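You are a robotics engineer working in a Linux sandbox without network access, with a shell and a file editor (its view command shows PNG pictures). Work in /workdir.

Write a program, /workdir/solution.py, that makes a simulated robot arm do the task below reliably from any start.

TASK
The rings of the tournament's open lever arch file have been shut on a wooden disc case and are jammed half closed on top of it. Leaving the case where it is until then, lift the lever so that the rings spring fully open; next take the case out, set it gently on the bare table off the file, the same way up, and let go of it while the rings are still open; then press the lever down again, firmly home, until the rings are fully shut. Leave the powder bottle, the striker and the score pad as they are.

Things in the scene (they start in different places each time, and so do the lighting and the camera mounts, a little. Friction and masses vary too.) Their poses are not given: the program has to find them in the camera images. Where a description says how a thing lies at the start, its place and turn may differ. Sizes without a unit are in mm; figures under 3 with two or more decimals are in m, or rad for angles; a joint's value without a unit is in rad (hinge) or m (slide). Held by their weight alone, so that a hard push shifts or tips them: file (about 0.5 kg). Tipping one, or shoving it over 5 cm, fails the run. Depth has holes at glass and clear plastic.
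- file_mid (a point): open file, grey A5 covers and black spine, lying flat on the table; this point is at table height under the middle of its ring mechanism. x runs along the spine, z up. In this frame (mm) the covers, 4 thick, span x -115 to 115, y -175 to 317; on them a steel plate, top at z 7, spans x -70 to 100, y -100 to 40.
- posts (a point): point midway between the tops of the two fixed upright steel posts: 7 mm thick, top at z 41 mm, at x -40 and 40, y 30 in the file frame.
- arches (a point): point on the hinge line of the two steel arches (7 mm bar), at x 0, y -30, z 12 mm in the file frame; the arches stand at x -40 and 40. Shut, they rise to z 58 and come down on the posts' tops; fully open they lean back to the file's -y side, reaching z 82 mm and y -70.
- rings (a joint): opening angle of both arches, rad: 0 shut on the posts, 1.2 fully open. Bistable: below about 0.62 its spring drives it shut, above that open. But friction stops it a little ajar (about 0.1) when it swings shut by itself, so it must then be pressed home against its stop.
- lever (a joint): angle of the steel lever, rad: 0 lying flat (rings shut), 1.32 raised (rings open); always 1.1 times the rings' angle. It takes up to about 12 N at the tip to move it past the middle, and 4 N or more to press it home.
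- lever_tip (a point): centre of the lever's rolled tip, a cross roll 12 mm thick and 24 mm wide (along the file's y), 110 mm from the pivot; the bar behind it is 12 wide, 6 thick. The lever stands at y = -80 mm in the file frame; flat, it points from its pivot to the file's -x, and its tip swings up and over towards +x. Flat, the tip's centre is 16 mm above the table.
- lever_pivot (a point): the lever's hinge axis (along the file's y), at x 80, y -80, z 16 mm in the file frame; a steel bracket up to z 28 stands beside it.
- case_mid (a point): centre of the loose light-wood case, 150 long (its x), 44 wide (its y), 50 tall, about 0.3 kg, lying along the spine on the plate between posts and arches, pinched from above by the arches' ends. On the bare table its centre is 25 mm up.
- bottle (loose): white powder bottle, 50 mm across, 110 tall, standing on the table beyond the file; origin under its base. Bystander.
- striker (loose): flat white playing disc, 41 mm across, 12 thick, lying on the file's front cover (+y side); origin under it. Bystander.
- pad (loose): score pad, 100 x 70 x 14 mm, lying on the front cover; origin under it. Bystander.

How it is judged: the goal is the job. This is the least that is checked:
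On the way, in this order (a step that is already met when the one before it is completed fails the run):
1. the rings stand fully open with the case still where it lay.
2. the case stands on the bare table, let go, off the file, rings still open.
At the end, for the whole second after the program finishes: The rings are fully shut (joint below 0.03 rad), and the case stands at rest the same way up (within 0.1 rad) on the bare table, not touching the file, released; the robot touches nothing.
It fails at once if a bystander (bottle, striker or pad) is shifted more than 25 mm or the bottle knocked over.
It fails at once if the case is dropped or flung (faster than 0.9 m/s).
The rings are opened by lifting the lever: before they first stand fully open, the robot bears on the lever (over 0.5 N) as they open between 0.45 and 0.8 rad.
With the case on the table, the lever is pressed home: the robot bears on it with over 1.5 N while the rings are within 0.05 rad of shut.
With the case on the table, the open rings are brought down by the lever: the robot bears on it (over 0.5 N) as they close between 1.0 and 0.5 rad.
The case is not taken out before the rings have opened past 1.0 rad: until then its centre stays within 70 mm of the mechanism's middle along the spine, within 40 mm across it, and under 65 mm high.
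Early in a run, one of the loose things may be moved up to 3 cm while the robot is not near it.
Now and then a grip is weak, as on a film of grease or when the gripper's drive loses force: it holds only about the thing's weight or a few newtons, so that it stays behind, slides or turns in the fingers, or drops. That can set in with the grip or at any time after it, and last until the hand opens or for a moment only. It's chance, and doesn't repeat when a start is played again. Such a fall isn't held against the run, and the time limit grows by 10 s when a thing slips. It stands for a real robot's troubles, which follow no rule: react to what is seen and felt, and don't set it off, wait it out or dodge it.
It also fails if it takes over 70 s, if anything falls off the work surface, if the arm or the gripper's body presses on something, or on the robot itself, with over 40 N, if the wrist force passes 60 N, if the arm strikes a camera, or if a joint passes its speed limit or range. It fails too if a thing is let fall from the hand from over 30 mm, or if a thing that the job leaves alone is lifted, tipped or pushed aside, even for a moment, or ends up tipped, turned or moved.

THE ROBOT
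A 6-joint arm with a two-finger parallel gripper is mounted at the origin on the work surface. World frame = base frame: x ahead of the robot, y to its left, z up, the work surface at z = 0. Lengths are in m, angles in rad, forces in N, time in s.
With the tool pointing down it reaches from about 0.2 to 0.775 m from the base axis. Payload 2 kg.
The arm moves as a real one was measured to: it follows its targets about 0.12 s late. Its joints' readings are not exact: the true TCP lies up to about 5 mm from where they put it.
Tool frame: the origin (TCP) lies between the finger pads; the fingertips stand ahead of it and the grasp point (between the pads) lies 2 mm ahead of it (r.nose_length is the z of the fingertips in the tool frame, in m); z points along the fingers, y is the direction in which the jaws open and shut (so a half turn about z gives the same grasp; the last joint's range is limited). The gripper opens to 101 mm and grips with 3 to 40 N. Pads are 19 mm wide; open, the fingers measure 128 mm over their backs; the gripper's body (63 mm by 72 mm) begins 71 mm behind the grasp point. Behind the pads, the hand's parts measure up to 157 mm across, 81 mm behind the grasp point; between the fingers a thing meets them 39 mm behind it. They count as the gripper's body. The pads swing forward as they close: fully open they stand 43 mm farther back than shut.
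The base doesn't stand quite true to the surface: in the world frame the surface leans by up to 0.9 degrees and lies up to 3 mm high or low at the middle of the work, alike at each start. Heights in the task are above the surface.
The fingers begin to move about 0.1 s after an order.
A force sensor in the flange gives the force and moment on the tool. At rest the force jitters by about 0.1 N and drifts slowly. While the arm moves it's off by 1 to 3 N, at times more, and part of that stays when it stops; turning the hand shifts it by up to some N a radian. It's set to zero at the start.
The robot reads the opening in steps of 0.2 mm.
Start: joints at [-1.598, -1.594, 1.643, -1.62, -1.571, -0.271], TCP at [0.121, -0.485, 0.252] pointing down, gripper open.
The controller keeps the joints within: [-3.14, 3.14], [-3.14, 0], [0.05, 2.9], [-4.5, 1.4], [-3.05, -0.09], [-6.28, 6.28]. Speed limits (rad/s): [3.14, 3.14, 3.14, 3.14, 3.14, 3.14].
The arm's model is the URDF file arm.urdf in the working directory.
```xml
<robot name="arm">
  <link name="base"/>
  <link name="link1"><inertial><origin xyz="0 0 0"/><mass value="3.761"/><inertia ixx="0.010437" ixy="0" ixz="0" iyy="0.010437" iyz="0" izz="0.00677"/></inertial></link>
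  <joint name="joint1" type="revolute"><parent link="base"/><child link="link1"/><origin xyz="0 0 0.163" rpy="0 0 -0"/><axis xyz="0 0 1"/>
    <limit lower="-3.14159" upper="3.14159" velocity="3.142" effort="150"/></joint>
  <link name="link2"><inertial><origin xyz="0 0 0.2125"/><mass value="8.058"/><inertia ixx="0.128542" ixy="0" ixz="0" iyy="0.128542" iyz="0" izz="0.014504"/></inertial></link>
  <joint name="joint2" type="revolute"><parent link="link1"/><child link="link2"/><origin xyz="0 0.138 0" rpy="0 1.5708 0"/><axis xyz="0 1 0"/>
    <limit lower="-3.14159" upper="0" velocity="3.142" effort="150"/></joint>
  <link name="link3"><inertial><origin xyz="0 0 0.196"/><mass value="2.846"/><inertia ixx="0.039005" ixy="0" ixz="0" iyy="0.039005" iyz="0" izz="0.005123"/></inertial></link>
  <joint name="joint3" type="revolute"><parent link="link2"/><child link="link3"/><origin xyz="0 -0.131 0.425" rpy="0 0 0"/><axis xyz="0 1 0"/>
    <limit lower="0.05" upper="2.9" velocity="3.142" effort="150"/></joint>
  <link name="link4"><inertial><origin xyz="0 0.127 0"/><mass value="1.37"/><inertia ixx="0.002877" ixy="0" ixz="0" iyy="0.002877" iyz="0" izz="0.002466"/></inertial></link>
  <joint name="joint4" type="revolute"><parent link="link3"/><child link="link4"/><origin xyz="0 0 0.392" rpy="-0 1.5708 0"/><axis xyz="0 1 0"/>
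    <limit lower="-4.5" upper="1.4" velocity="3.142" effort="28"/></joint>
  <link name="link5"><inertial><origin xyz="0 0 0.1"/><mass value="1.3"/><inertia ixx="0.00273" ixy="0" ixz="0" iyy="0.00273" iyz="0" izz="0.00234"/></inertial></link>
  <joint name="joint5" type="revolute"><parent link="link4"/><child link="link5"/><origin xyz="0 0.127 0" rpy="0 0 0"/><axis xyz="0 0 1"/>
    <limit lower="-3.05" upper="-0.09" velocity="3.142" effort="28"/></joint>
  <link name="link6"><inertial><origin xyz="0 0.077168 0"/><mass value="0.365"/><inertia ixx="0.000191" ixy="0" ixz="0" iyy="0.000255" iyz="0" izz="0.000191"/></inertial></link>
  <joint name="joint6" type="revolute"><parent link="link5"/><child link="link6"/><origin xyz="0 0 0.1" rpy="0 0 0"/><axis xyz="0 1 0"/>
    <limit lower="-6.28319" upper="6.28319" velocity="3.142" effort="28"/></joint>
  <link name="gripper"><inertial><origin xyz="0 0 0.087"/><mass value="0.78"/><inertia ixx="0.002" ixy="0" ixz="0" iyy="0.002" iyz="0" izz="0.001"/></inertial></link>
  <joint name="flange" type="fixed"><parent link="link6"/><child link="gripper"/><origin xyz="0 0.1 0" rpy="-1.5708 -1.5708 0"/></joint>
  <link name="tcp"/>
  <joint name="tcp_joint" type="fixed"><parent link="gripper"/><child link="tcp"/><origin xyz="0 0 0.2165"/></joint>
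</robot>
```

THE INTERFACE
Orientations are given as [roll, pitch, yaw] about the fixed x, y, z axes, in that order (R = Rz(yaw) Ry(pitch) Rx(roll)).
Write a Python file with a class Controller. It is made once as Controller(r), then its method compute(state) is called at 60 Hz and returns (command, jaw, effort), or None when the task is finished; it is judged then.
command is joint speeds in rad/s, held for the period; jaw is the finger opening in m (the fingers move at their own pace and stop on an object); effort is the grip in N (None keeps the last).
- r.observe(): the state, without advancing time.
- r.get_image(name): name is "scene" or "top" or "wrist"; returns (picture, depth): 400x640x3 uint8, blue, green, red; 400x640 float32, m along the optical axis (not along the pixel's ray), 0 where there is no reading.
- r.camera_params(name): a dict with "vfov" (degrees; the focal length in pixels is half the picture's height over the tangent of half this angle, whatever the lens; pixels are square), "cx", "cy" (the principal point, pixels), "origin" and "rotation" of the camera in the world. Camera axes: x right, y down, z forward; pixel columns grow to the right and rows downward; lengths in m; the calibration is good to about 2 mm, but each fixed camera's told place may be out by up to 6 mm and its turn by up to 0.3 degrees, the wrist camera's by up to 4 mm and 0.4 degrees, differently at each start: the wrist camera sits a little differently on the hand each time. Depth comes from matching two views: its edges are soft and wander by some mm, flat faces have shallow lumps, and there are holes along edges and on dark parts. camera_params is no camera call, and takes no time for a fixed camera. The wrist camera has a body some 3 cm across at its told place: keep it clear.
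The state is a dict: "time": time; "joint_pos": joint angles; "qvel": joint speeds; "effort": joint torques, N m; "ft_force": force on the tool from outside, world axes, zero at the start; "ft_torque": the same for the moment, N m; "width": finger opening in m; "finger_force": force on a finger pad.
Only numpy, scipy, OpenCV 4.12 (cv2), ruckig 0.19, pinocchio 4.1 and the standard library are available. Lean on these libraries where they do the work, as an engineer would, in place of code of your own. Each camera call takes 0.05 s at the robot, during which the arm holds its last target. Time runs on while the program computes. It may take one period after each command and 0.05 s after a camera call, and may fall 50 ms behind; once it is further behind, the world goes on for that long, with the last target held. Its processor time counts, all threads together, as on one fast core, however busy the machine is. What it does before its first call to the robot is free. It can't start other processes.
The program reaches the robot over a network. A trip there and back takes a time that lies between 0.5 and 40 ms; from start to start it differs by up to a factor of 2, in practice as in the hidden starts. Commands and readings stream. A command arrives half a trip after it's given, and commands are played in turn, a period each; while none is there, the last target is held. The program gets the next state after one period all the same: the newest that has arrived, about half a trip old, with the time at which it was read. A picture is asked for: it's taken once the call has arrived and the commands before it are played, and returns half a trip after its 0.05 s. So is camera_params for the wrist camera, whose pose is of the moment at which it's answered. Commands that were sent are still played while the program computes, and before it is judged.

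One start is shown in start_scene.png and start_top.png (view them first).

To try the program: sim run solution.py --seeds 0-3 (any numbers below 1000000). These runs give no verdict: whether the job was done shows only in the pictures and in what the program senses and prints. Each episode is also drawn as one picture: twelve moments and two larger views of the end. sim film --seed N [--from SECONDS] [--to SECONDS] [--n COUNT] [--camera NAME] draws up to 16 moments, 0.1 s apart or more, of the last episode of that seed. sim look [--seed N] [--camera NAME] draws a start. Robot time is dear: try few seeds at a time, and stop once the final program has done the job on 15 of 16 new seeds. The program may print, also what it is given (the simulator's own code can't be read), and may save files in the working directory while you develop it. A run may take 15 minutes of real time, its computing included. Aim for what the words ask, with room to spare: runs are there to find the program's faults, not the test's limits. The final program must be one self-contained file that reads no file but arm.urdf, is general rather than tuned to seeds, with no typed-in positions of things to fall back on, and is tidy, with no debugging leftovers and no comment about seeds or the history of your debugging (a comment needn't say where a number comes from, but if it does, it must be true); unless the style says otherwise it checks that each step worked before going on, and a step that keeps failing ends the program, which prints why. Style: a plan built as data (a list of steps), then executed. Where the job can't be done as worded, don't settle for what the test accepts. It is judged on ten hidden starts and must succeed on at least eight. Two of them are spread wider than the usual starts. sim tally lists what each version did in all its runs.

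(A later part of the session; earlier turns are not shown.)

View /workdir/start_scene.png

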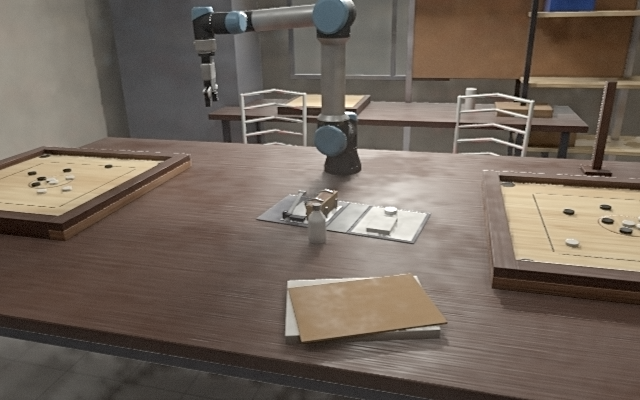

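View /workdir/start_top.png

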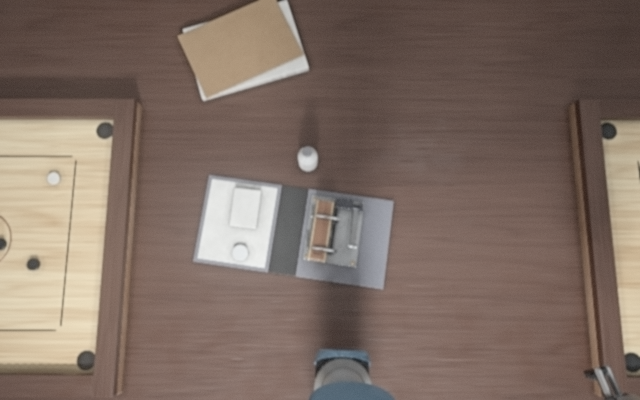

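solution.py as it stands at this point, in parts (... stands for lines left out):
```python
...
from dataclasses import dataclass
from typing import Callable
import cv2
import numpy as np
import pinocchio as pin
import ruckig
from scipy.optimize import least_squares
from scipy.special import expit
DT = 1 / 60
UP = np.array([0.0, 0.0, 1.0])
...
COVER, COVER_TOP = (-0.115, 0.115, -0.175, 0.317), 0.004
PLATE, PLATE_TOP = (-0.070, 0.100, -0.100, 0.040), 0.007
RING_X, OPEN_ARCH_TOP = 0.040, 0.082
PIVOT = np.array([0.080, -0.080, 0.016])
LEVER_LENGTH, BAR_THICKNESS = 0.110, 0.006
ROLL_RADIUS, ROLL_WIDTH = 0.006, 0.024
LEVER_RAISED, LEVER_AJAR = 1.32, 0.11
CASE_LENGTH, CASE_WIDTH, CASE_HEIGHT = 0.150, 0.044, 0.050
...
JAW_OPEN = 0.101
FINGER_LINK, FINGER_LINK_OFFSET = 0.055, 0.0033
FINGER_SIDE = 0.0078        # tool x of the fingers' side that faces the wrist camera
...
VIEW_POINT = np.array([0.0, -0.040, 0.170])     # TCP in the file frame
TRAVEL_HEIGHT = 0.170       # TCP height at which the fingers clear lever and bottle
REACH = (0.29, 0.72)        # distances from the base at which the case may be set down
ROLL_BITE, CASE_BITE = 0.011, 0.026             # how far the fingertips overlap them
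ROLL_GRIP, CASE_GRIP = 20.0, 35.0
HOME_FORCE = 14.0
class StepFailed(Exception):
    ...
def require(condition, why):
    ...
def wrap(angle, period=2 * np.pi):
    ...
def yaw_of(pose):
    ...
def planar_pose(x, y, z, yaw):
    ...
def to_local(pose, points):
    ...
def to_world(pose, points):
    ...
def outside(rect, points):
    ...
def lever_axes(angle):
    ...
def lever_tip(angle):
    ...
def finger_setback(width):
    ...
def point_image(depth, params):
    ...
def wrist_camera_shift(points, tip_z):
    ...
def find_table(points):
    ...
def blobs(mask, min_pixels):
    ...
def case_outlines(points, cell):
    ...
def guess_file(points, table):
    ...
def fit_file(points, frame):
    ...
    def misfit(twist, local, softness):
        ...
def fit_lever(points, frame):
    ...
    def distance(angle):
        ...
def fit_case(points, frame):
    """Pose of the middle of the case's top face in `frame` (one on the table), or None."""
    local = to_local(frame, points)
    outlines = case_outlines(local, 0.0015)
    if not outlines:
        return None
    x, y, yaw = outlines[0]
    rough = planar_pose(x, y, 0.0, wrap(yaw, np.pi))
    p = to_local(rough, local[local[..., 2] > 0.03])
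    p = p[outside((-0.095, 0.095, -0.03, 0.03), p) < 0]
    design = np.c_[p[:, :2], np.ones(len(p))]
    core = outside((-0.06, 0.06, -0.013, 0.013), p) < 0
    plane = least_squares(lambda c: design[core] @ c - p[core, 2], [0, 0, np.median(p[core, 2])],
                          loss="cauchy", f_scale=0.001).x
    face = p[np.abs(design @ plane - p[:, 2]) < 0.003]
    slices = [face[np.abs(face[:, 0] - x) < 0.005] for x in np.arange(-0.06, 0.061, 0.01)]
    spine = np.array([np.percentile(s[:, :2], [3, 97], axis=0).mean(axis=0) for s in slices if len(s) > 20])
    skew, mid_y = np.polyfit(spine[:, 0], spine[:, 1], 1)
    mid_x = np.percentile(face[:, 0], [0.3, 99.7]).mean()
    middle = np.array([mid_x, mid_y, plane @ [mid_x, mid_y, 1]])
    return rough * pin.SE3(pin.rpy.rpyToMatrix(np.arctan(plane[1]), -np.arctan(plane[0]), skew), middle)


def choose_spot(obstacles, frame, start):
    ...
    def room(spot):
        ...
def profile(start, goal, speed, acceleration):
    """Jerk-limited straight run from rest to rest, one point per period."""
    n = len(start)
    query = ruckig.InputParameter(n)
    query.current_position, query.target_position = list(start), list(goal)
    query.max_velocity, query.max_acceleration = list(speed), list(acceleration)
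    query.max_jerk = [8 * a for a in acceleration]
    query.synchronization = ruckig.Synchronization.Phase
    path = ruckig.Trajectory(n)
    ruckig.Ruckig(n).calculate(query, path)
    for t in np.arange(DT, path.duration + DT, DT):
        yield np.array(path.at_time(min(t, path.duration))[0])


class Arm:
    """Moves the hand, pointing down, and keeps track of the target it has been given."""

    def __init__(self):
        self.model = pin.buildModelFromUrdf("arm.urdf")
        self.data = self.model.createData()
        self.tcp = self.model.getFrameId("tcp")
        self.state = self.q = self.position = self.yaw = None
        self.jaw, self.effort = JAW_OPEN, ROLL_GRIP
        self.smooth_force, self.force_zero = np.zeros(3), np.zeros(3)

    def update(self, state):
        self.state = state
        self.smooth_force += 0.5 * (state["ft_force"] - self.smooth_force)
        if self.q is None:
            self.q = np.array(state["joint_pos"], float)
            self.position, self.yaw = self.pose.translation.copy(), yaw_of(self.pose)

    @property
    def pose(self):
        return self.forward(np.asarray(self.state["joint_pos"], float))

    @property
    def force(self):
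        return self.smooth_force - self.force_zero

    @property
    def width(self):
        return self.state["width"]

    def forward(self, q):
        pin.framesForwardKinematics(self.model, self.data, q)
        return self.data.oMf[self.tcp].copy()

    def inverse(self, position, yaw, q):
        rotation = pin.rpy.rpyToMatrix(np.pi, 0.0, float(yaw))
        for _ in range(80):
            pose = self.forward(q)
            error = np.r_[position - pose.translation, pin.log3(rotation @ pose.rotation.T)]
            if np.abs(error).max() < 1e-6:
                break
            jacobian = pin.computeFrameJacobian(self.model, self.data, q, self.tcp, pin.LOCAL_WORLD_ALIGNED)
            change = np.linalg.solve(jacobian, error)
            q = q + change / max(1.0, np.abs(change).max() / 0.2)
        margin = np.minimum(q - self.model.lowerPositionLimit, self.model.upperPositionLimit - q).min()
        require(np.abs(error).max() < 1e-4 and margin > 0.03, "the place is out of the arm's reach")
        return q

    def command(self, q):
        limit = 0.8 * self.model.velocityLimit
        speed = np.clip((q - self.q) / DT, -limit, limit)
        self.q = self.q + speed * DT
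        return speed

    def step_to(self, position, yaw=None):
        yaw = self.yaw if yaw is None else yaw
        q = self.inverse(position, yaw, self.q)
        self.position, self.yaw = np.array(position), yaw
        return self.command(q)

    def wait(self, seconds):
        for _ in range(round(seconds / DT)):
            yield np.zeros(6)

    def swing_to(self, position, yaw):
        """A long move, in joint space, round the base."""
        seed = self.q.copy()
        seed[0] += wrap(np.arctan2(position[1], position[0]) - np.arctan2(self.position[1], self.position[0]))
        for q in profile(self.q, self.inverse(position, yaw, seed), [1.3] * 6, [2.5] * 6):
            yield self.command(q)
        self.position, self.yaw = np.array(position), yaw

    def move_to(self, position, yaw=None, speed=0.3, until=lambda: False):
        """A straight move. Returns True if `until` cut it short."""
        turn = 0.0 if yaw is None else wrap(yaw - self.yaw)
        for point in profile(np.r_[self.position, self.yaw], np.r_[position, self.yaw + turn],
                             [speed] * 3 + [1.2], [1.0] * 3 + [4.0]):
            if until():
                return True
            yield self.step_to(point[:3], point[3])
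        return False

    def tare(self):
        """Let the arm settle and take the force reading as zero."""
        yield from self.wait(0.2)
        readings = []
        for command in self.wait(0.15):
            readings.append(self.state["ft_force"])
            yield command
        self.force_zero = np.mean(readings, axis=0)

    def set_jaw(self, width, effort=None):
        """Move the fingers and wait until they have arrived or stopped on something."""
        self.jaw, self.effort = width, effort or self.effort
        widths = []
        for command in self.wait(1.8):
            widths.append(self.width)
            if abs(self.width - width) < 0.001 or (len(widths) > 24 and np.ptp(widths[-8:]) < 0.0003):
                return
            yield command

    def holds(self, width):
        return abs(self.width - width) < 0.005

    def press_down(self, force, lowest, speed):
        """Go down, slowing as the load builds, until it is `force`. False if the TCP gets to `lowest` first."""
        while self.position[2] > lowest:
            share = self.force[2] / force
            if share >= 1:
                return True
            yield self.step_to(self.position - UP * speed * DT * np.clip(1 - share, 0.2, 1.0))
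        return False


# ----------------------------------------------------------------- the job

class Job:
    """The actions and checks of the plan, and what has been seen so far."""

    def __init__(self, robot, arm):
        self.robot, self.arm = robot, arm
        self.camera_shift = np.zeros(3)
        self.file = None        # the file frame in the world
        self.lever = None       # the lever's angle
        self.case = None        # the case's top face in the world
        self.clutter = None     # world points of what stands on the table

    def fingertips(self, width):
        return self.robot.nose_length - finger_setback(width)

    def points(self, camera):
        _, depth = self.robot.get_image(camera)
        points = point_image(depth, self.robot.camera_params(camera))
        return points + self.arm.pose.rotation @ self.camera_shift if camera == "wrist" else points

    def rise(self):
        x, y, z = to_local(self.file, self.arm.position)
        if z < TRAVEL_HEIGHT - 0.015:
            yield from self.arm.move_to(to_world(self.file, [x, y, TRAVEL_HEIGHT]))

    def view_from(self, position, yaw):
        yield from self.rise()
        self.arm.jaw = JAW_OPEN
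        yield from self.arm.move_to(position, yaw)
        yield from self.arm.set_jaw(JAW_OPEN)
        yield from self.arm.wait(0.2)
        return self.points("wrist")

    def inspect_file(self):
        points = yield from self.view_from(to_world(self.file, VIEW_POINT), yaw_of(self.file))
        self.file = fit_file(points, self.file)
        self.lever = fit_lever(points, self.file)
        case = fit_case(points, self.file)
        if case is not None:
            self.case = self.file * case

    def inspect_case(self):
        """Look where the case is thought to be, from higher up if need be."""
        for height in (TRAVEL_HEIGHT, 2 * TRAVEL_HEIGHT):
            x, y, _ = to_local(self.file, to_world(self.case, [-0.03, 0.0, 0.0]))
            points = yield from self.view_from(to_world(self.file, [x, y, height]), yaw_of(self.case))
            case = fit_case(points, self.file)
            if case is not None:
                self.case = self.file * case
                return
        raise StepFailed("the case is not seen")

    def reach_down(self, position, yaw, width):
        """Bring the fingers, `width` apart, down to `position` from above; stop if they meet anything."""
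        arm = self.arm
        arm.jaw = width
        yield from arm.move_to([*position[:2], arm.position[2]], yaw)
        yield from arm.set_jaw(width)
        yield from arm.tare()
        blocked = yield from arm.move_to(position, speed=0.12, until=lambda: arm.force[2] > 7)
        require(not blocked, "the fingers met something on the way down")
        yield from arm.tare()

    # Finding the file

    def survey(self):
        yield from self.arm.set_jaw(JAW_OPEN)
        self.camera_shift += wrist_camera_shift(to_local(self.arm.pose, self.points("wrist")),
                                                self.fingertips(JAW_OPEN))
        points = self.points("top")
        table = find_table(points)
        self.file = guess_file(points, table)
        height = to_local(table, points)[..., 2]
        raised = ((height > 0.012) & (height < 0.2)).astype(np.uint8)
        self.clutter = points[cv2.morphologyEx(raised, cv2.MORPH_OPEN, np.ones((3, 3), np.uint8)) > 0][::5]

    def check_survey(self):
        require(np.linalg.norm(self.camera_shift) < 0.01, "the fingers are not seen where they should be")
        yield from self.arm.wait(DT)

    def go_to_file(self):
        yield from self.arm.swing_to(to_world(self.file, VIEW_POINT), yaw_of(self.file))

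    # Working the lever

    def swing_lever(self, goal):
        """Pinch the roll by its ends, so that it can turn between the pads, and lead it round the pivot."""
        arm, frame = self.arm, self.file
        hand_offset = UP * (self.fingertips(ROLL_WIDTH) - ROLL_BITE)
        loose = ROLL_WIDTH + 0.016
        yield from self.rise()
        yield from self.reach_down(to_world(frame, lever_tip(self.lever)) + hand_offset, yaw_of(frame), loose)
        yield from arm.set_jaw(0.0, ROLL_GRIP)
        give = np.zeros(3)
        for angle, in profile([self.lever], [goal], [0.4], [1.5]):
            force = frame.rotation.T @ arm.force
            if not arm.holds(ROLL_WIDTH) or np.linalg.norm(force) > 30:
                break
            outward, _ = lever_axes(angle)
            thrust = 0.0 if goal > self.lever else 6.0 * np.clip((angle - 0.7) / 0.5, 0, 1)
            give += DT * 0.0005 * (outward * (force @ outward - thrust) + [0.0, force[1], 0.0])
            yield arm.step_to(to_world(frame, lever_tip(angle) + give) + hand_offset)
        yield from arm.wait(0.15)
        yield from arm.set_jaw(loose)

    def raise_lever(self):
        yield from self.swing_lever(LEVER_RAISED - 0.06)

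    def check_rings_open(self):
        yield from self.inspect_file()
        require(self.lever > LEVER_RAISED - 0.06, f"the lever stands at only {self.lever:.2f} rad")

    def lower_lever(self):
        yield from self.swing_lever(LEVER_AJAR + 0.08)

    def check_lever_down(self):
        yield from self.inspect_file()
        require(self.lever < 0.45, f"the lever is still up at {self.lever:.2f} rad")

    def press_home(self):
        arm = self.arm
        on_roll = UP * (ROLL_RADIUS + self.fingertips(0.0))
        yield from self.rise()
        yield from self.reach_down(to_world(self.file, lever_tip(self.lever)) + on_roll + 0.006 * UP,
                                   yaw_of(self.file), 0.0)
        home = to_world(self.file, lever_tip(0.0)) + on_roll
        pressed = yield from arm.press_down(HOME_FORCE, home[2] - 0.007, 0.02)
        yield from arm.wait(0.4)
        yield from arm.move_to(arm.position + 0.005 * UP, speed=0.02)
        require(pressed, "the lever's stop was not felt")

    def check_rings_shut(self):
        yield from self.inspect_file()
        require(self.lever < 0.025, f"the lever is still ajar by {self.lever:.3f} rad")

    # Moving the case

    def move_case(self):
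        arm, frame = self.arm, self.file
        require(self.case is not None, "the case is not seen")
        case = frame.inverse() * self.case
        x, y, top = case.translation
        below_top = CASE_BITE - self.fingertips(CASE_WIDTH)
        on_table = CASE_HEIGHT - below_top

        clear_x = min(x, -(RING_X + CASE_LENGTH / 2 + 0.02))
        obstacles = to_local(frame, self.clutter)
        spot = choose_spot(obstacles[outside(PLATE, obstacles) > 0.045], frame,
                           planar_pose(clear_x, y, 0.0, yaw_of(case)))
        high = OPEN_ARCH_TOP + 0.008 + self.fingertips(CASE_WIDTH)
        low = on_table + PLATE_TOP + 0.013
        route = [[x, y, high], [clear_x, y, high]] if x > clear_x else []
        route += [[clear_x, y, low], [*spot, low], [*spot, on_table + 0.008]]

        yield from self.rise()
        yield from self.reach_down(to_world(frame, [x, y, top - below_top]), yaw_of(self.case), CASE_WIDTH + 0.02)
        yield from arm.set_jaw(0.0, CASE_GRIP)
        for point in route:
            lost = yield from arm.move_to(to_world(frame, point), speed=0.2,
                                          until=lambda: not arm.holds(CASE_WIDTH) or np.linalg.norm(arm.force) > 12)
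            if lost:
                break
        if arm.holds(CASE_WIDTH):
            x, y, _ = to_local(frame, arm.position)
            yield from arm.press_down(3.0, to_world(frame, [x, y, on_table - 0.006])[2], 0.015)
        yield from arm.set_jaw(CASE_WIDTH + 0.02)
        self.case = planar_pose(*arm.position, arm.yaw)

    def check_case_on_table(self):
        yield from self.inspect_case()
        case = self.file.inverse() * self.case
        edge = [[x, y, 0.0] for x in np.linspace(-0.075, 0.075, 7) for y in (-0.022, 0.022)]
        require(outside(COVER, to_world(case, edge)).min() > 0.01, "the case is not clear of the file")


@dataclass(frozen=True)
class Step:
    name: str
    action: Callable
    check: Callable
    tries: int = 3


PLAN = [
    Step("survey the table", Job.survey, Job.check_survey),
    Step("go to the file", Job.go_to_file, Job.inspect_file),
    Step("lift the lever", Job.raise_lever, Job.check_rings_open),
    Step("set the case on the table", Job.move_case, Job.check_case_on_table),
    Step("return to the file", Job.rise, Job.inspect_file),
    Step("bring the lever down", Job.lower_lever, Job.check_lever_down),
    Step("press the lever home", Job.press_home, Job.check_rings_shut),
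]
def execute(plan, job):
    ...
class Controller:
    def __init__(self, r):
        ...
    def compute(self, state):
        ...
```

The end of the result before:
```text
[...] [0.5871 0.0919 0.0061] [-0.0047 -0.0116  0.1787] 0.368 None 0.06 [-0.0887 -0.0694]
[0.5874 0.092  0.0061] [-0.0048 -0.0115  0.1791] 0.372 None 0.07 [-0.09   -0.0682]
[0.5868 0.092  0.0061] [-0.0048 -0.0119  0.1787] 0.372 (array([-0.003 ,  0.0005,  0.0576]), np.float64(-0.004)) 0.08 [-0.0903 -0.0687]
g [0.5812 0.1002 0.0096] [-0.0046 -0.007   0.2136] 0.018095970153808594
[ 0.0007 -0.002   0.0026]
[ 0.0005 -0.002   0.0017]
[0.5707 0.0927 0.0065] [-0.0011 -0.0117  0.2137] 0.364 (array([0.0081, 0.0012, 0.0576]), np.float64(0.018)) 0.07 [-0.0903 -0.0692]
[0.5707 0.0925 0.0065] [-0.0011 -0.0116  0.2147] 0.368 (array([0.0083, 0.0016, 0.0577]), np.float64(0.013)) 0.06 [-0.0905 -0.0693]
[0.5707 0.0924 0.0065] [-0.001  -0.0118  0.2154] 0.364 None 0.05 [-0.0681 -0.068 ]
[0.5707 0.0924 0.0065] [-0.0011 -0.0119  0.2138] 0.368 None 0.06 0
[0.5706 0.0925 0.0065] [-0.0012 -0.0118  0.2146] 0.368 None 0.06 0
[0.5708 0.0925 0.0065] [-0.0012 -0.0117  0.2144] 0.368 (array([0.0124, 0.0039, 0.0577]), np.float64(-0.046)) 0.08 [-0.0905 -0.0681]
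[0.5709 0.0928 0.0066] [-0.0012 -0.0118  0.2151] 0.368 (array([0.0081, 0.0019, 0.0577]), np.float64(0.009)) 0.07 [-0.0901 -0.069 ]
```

```bash
cd /workdir; cat > tail.py <<'E'

# ---- development logging
import pickle
np.set_printoptions(precision=4,suppress=True,linewidth=200)
_C=Controller; _ex=execute
LOG=[];IMG=[];EV=[]
def _wrap(name):
    f=getattr(Job,name)
    def g(s,*a):
        EV.append((s.arm.state['time'],name))
        r=yield from f(s,*a)
        EV.append((s.arm.state['time'],'/'+name))
        if name.startswith('insp'):
            c=s.file.inverse()*s.case if s.case is not None else s.file
            print('%.1f'%s.arm.state['time'],name[8:],s.file.translation,'%.3f lever %.3f'%(yaw_of(s.file),s.lever),'case',c.translation,pin.rpy.matrixToRpy(c.rotation).round(3))
        return r
    setattr(Job,name,g)
    return f,g
_m=dict(_wrap(n) for n in('inspect_file','inspect_case','swing_lever','move_case','press_home'))
import dataclasses
PLAN=[dataclasses.replace(s,action=_m.get(s.action,s.action),check=_m.get(s.check,s.check)) for s in PLAN]
class _R:
    def __init__(s,r): s.r=r;s.nose_length=r.nose_length
    def get_image(s,n):
        s.i=s.r.get_image(n);return s.i
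    def camera_params(s,n):
        c=s.r.camera_params(n);IMG.append((n,s.i,c,s.st));return c
class Controller(_C):
    def __init__(s,r):
        s.r=_R(r);super().__init__(s.r)
    def compute(s,st):
        s.r.st=st
        o=super().compute(st);a=s.arm
        LOG.append(np.r_[st['time'],a.position,a.pose.translation,a.yaw,a.force,st['width'],st['finger_force'],st['ft_torque']])
        if o is None:
            k=int(s.r.r.camera_params('top')['origin'][0]*1e6);print('log',k)
            pickle.dump((np.array(LOG),IMG,EV),open('data/r_%d.pkl'%k,'wb'))
        return o
E
cat > go.sh <<'E'
cat solution.py tail.py > dev.py; sim run dev.py --seeds $1
E
cat > pl.py <<'E'
import sys,pickle,numpy as np,cv2
rows=[]
for k in sys.argv[1:]:
    L,_,EV=pickle.load(open(f'data/r_{k}.pkl','rb'))
    t=L[:,0];c,s=np.cos(L[:,7]),np.sin(L[:,7]);fx=c*L[:,8]+s*L[:,9];fy=-s*L[:,8]+c*L[:,9]
    W,H=1900,600;I=np.full((H,W,3),255,'u1');X=lambda t:(t-3)/(L[-1,0]-3)*W;Y=lambda f:400-f*16
    for g in range(-10,26,5):cv2.line(I,(0,Y(g)),(W,Y(g)),(200,)*3);cv2.putText(I,str(g),(0,Y(g)),0,.5,(0,0,0))
    for g in range(3,70):cv2.line(I,(int(X(g)),0),(int(X(g)),H),(225,)*3);cv2.putText(I,str(g),(int(X(g)),H-4),0,.45,(0,0,0))
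    for v,col in((L[:,12]/2,(200,200,0)),(fx,(0,0,255)),(fy,(0,160,0)),(L[:,10],(255,0,0)),(L[:,6]*100,(0,0,0)),(L[:,11]*100,(200,0,200))):
        cv2.polylines(I,[np.c_[X(t),Y(v)].astype('i4')],0,col,1,cv2.LINE_AA)
    rows.append(I)
cv2.imwrite('m.png',np.vstack(rows))
E
sh go.sh 0; python3 pl.py 353530
```

View /workdir/m.png

```text
seed 0: ran (33.62 s, 1.06 s of it while the program computed)
  peaks (forces smoothed over 0.04 s; joint_speed as a share of its limit): {'wrist_N': 11.64, 'joint_speed': 0.41}
  printed:
    2.1 file [0.5709 0.0947 0.0055] 0.214 lever 0.368 case [-0.0046  0.0055  0.1664] [ 0.068 -1.276  0.129]
    9.7 file [0.5729 0.0949 0.0055] 0.226 lever 1.240 case [-0.0179 -0.003   0.1626] [-0.27  -1.303 -0.117]
    lift the lever, try 1: the lever stands at only 1.24 rad
    14.5 file [0.5732 0.0949 0.0055] 0.225 lever 1.256 case [-0.0165  0.0016  0.162 ] [-0.147 -1.299 -0.09 ]
    lift the lever, try 2: the lever stands at only 1.26 rad
    19.1 file [0.5727 0.0949 0.0055] 0.226 lever 1.264 case [-0.0151 -0.002   0.1631] [-0.179 -1.303 -0.132]
    23.4 case [0.5727 0.0949 0.0055] 0.226 lever 1.264 case [ 0.0098 -0.0043  0.1585] [0.391 1.188 0.167]
    set the case on the table, try 1: the case is not clear of the file
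    27.9 case [0.5727 0.0949 0.0055] 0.226 lever 1.264 case [0.0222 0.0021 0.1629] [-0.464  1.277 -0.007]
    set the case on the table, try 2: the case is not clear of the file
    32.2 case [0.5727 0.0949 0.0055] 0.226 lever 1.264 case [-0.0165  0.0014  0.1624] [-0.158 -1.355 -0.117]
    set the case on the table, try 3: the case is not clear of the file
    Giving up: could not set the case on the table.
    log 353530
seed 0 drawn, picture: /workdir/pics/film_6_0.png
1 run
```

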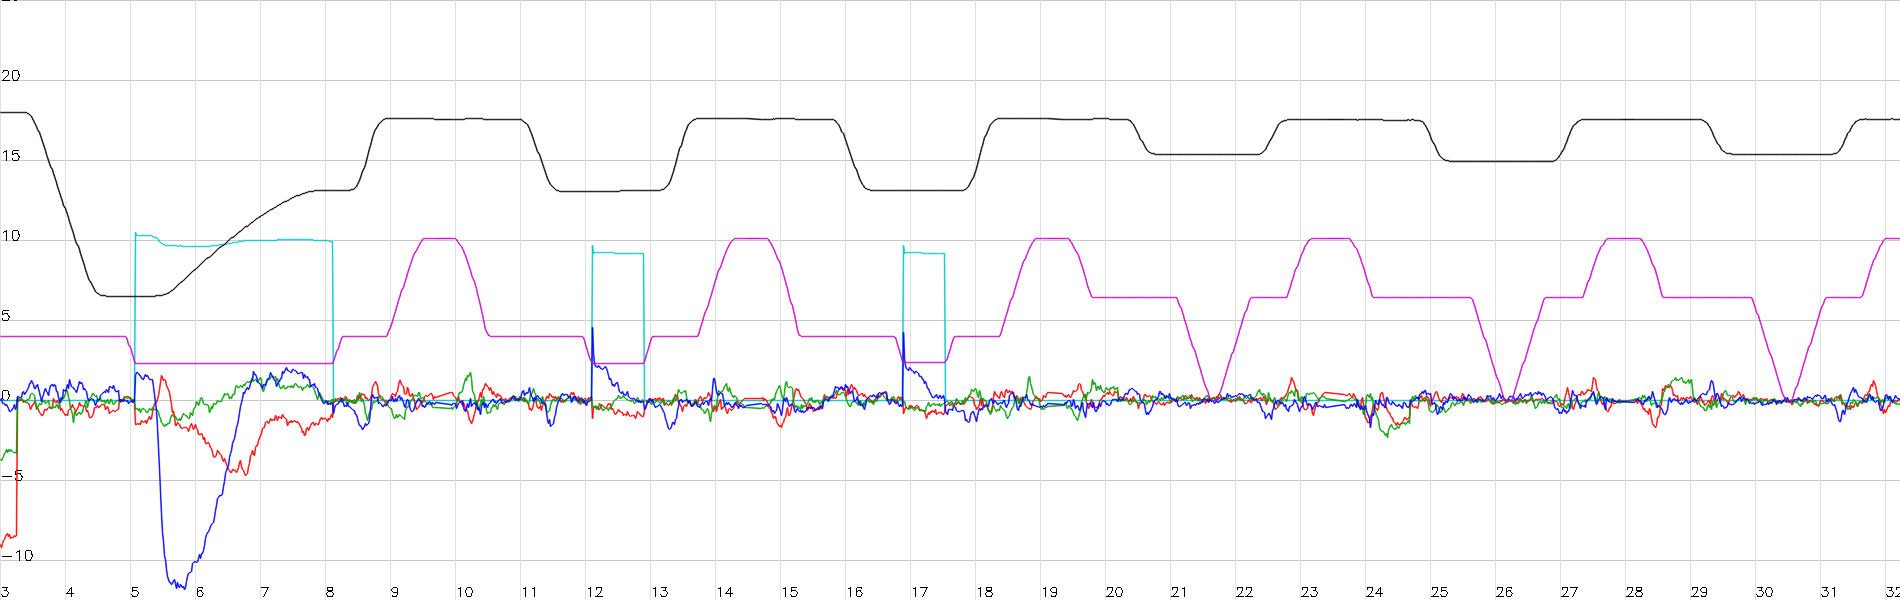

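```bash
cd /workdir; sim film --seed 0 --from 5.2 --to 7.4 --n 12 --camera scene; sim film --seed 0 --from 5.2 --to 7.4 --n 12 --camera wrist;  sim film --seed 0 --from 5.2 --to 7.0 --n 4; ls pics
```

View /workdir/pics/film_6_0.png

```text
picture: /workdir/pics/part_0_0.png
picture: /workdir/pics/part_1_0.png
picture: /workdir/pics/part_2_0.png
film_5_0.png
film_5_1.png
film_6_0.png
look_1.png
look_10.png
look_2.png
look_3.png
look_4.png
look_5.png
look_6.png
look_7.png
look_8.png
look_9.png
part_0_0.png
part_1_0.png
part_2_0.png
```

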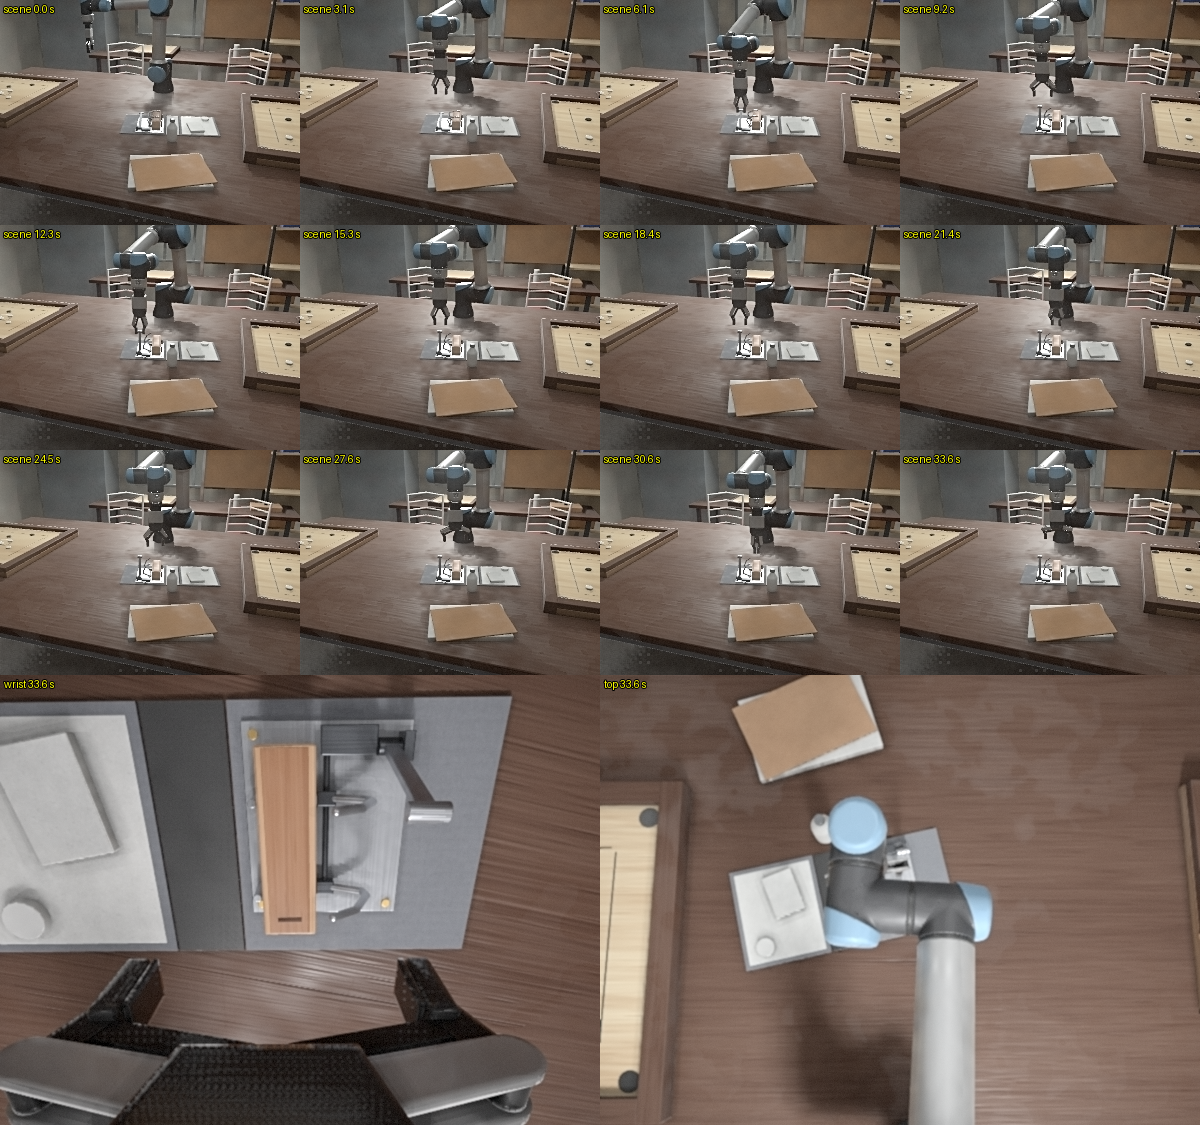

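View /workdir/pics/part_1_0.png

View /workdir/pics/part_2_0.png

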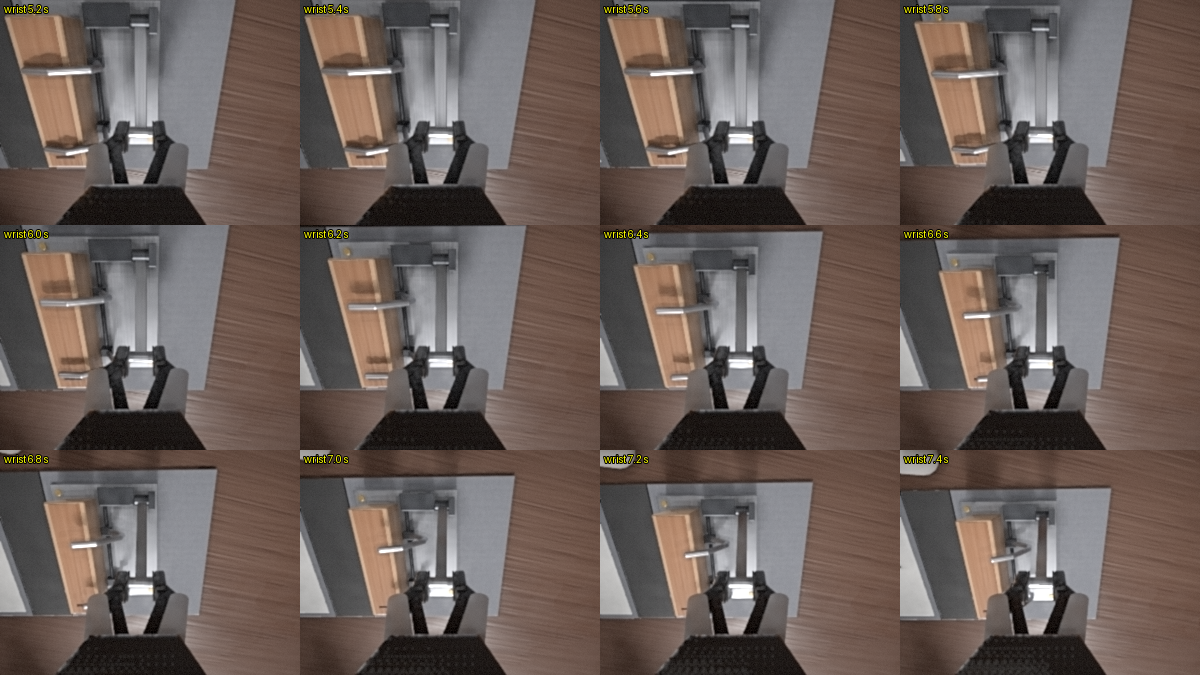

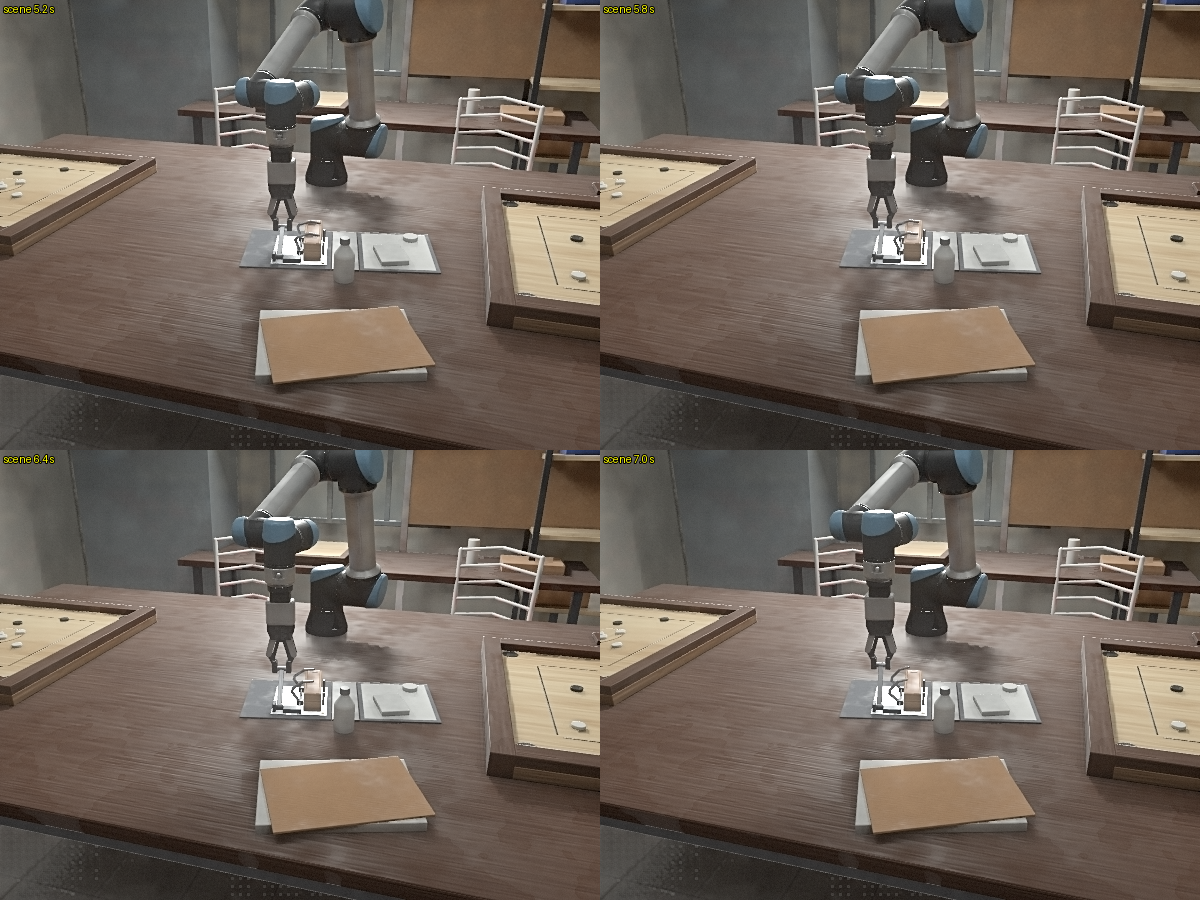

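```bash
cd /workdir; python3 - <<'E'
s=open('solution.py').read()
s=s.replace('local[local[..., 2] > 0.03])','local[(local[..., 2] > 0.03) & (local[..., 2] < 0.085)])')
s=s.replace('LEVER_RAISED - 0.06)\n','LEVER_RAISED + 0.03)\n')
open('solution.py','w').write(s)
t=open('tail.py').read()
t=t.replace("        o=super()","        if SNAP and st['finger_force']>3 and st['width']<.03 and len(LOG)%12==0: s.r.get_image('wrist');s.r.camera_params('wrist')\n        o=super()")
open('tail.py','w').write(t)
E
cat > go.sh <<'E'
(cat solution.py; echo "SNAP=${2:-0}"; cat tail.py) > dev.py; sim run dev.py --seeds $1
E
cat > lift.py <<'E'
from solution import *
import pickle,sys
np.set_printoptions(precision=1,suppress=True)
for k in sys.argv[1:]:
  L,I,_=pickle.load(open(f'data/r_{k}.pkl','rb'))
  P=point_image(I[1][1][1],I[1][2]);F=fit_file(point_image(I[2][1][1],I[2][2]),guess_file(P,find_table(P)))
  for n,(im,d),c,st in I[2:]:
    P=point_image(d,c);p=to_local(F,P);ok=abs(p[...,2])<.025
    z=[np.median(p[ok&(outside(r,p)<0)][:,2])*1e3 if (ok&(outside(r,p)<0)).any() else np.nan for r in((-.11,-.06,-.17,-.12),(.0,.06,-.17,-.12),(-.11,-.09,.05,.1),(-.11,-.06,-.23,-.19))]
    try:a=fit_lever(P,F)
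    except StepFailed:a=np.nan
    i=np.searchsorted(L[:,0],st['time']);print('%.1f'%st['time'],np.array(z),'%.2f'%a,F.rotation.T@L[i,8:11])
E
sh go.sh 0 1; python3 pl.py 353530; python3 lift.py 353530
```

View /workdir/m.png

```text
seed 0: stopped at 37.15 s: the program stopped with an error, or used up its computing time (37.15 s, 0.38 s of it while the program computed)
  peaks (forces smoothed over 0.04 s; joint_speed as a share of its limit): {'wrist_N': 29.54, 'joint_speed': 0.41}
  printed:
    Traceback (most recent call last):
      File "/workdir/dev.py", line 649, in compute
        pickle.dump((np.array(LOG),IMG,EV),open('data/r_%d.pkl'%k,'wb'))
        ~~~~~~~~~~~^^^^^^^^^^^^^^^^^^^^^^^^^^^^^^^^^^^^^^^^^^^^^^^^^^^^^
    OSError: [Errno 27] File too large
    2.1 file [0.5709 0.0947 0.0055] 0.214 lever 0.368 case [0.0082 0.0017 0.0577] [0.004 0.002 0.014]
    10.7 file [0.5726 0.0951 0.0055] 0.225 lever 1.316 case [0.0084 0.0021 0.0576] [-0.004 -0.     0.008]
    19.7 case [0.5726 0.0951 0.0055] 0.225 lever 1.316 case [-0.2402  0.0011  0.0506] [-0.003  0.002  0.01 ]
    21.3 file [0.5728 0.0947 0.0056] 0.225 lever 1.316 case [-0.2403  0.0014  0.0506] [-0.002  0.002  0.01 ]
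    30.1 file [0.5729 0.0951 0.0056] 0.225 lever 0.104 case [-0.2405  0.0012  0.0505] [-0.003  0.002  0.01 ]
    37.0 file [0.5731 0.0949 0.0056] 0.227 lever 0.000 case [-0.2406  0.0019  0.0506] [-0.003  0.002  0.008]
    Done: the case is on the table and the rings are shut.
    log 353530
seed 0 drawn, picture: /workdir/pics/film_7_0.png
1 run
Traceback (most recent call last):
  File "/workdir/pl.py", line 4, in <module>
    L,_,EV=pickle.load(open(f'data/r_{k}.pkl','rb'))
           ~~~~~~~~~~~^^^^^^^^^^^^^^^^^^^^^^^^^^^^^^
_pickle.UnpicklingError: pickle data was truncated
Traceback (most recent call last):
  File "/workdir/lift.py", line 5, in <module>
    L,I,_=pickle.load(open(f'data/r_{k}.pkl','rb'))
          ~~~~~~~~~~~^^^^^^^^^^^^^^^^^^^^^^^^^^^^^^
_pickle.UnpicklingError: pickle data was truncated
```

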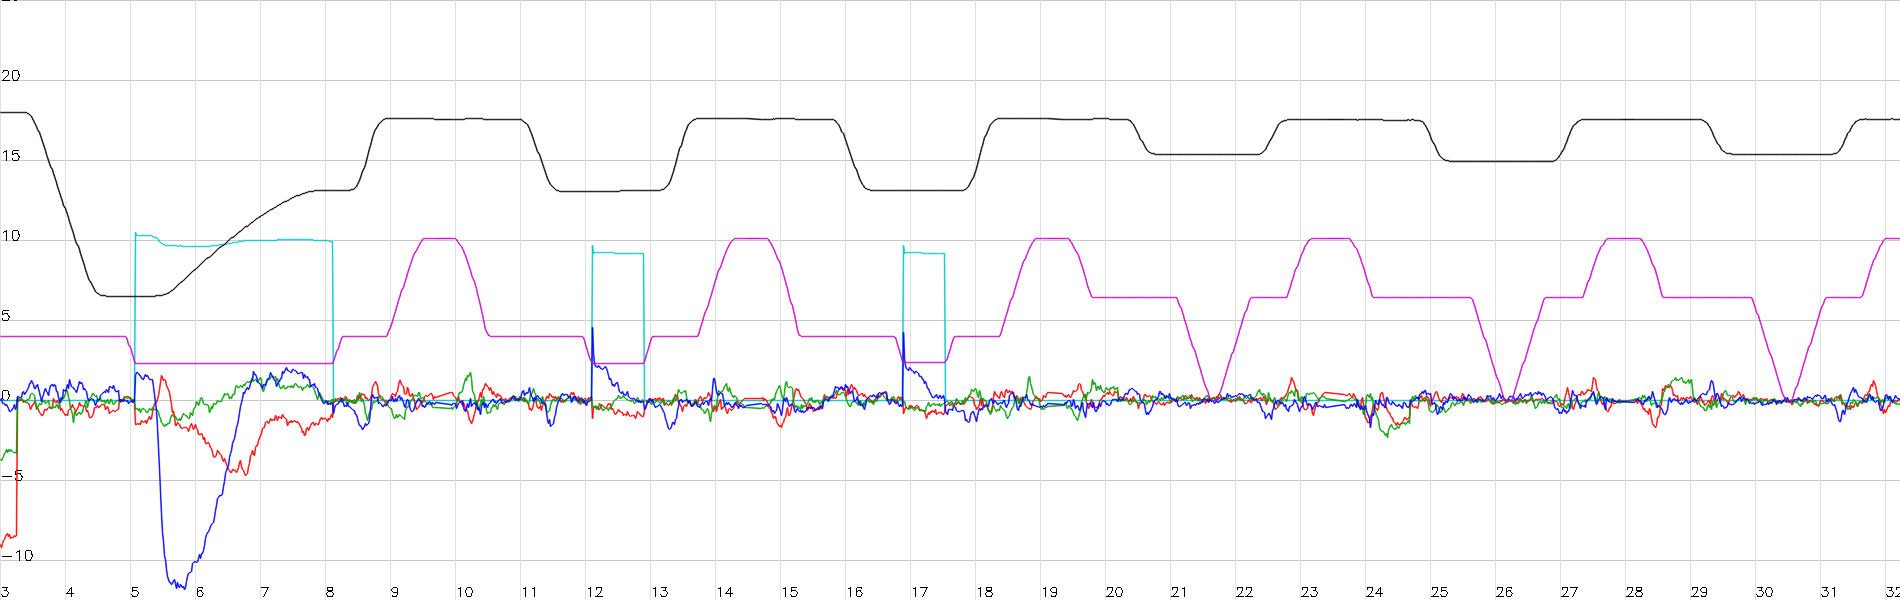

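```bash
cd /workdir; ls -l data; sed -i "s/IMG.append((n,s.i,c,s.st))/IMG.append((n,(None,(s.i[1]*1e4).round().astype('u2')),c,s.st))/; s/len(LOG)%12==0/len(LOG)%15==0 and len(IMG)<16/" tail.py
sed -i "s/^  P=point_image(I\[1\]/  I=[(n,(0,(i[1]*1e-4).astype('f4')),c,s) for n,i,c,s in I]\n&/" lift.py
sh go.sh 2 1; python3 pl.py 347242; python3 lift.py 347242
```

View /workdir/m.png

```text
total 119812
-rw-r--r-- 1 agent agent  5377441 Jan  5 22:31 p_335856.pkl
-rw-r--r-- 1 agent agent  5377441 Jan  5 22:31 p_347242.pkl
-rw-r--r-- 1 agent agent  5377441 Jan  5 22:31 p_353530.pkl
-rw-r--r-- 1 agent agent 19718174 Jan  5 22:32 q_335856.pkl
-rw-r--r-- 1 agent agent 19718174 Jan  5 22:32 q_353530.pkl
-rw-r--r-- 1 agent agent 67108864 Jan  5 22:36 r_353530.pkl
seed 2: ran (36.9 s, 0.38 s of it while the program computed)
  peaks (forces smoothed over 0.04 s; joint_speed as a share of its limit): {'wrist_N': 30.71, 'joint_speed': 0.41}
  printed:
    2.0 file [ 0.6342 -0.027   0.0059] -0.194 lever 0.364 case [0.0035 0.0012 0.0576] [ 0.003  0.002 -0.018]
    10.4 file [ 0.6359 -0.0277  0.0059] -0.186 lever 1.316 case [0.0028 0.0016 0.0575] [-0.007  0.001 -0.015]
    19.4 case [ 0.6359 -0.0277  0.0059] -0.186 lever 1.316 case [-0.2392 -0.0004  0.0513] [-0.005  0.    -0.015]
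    21.0 file [ 0.6361 -0.028   0.0059] -0.185 lever 1.312 case [-0.2394  0.      0.0513] [-0.005  0.001 -0.016]
    28.7 file [ 0.636  -0.0279  0.0059] -0.188 lever 0.100 case [-0.2393 -0.0007  0.0513] [-0.005  0.001 -0.013]
    35.5 file [ 0.6361 -0.0279  0.0059] -0.184 lever -0.004 case [-0.2394  0.0002  0.0513] [-0.005  0.001 -0.017]
    Done: the case is on the table and the rings are shut.
    log 347242
seed 2 drawn, picture: /workdir/pics/film_8_2.png
1 run
2.0 [4.  4.  3.6 0.1] 0.37 [-0.6  1.4 -0.1]
5.0 [ 3.8  3.8  3.4 -0.1] 0.36 [-1.   2.3  1.6]
5.3 [4.3 4.2 3.9 0.3] 0.37 [ 0.7  1.8 -3.6]
5.6 [5.7 5.7 5.3 1.8] 0.44 [ -2.    0.5 -12.1]
5.9 [5.7 5.8 5.4 1.8] 0.54 [ -2.6  -1.  -11.2]
6.2 [5.6 5.6 5.2 1.6] 0.64 [-2.9 -0.2 -9. ]
6.5 [5.5 5.5 5.1 1.5] 0.74 [-4.2 -0.6 -5.1]
6.8 [5.4 5.6 5.3 1.6] 0.85 [-4.3  0.4 -0.5]
7.1 [5.1 5.1 4.8 1.2] 0.95 [-2.6  0.4  0.4]
7.4 [4.9 4.9 4.5 1. ] 1.06 [-1.4  0.4  0.5]
7.7 [4.8 4.8 4.5 0.8] 1.16 [-1.6  0.4  0.6]
8.0 [4.5 4.4 4.2 0.5] 1.26 [-2.9  0.4  1.6]
8.3 [4.2 4.1 3.7 0. ] 1.33 [-4.2  0.6  0.8]
8.6 [ 3.9  3.7  3.4 -0.3] 1.34 [-4.1 -0.2 -0.2]
10.4 [ 3.9  3.9  3.7 -0.1] 1.34 [-0.5 -0.3 -0.6]
19.4 [nan nan nan nan] nan [ 0.3  0.2 -0.6]
21.0 [ 3.9  4.1  3.7 -0. ] 1.34 [-0.1  0.  -0.3]
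28.7 [4.  3.9 3.8 0.1] 0.10 [ 0.3 -0.6 -0.4]
35.5 [4.  4.  3.7 0. ] -0.00 [-0.4 -0.5 -0.2]
```

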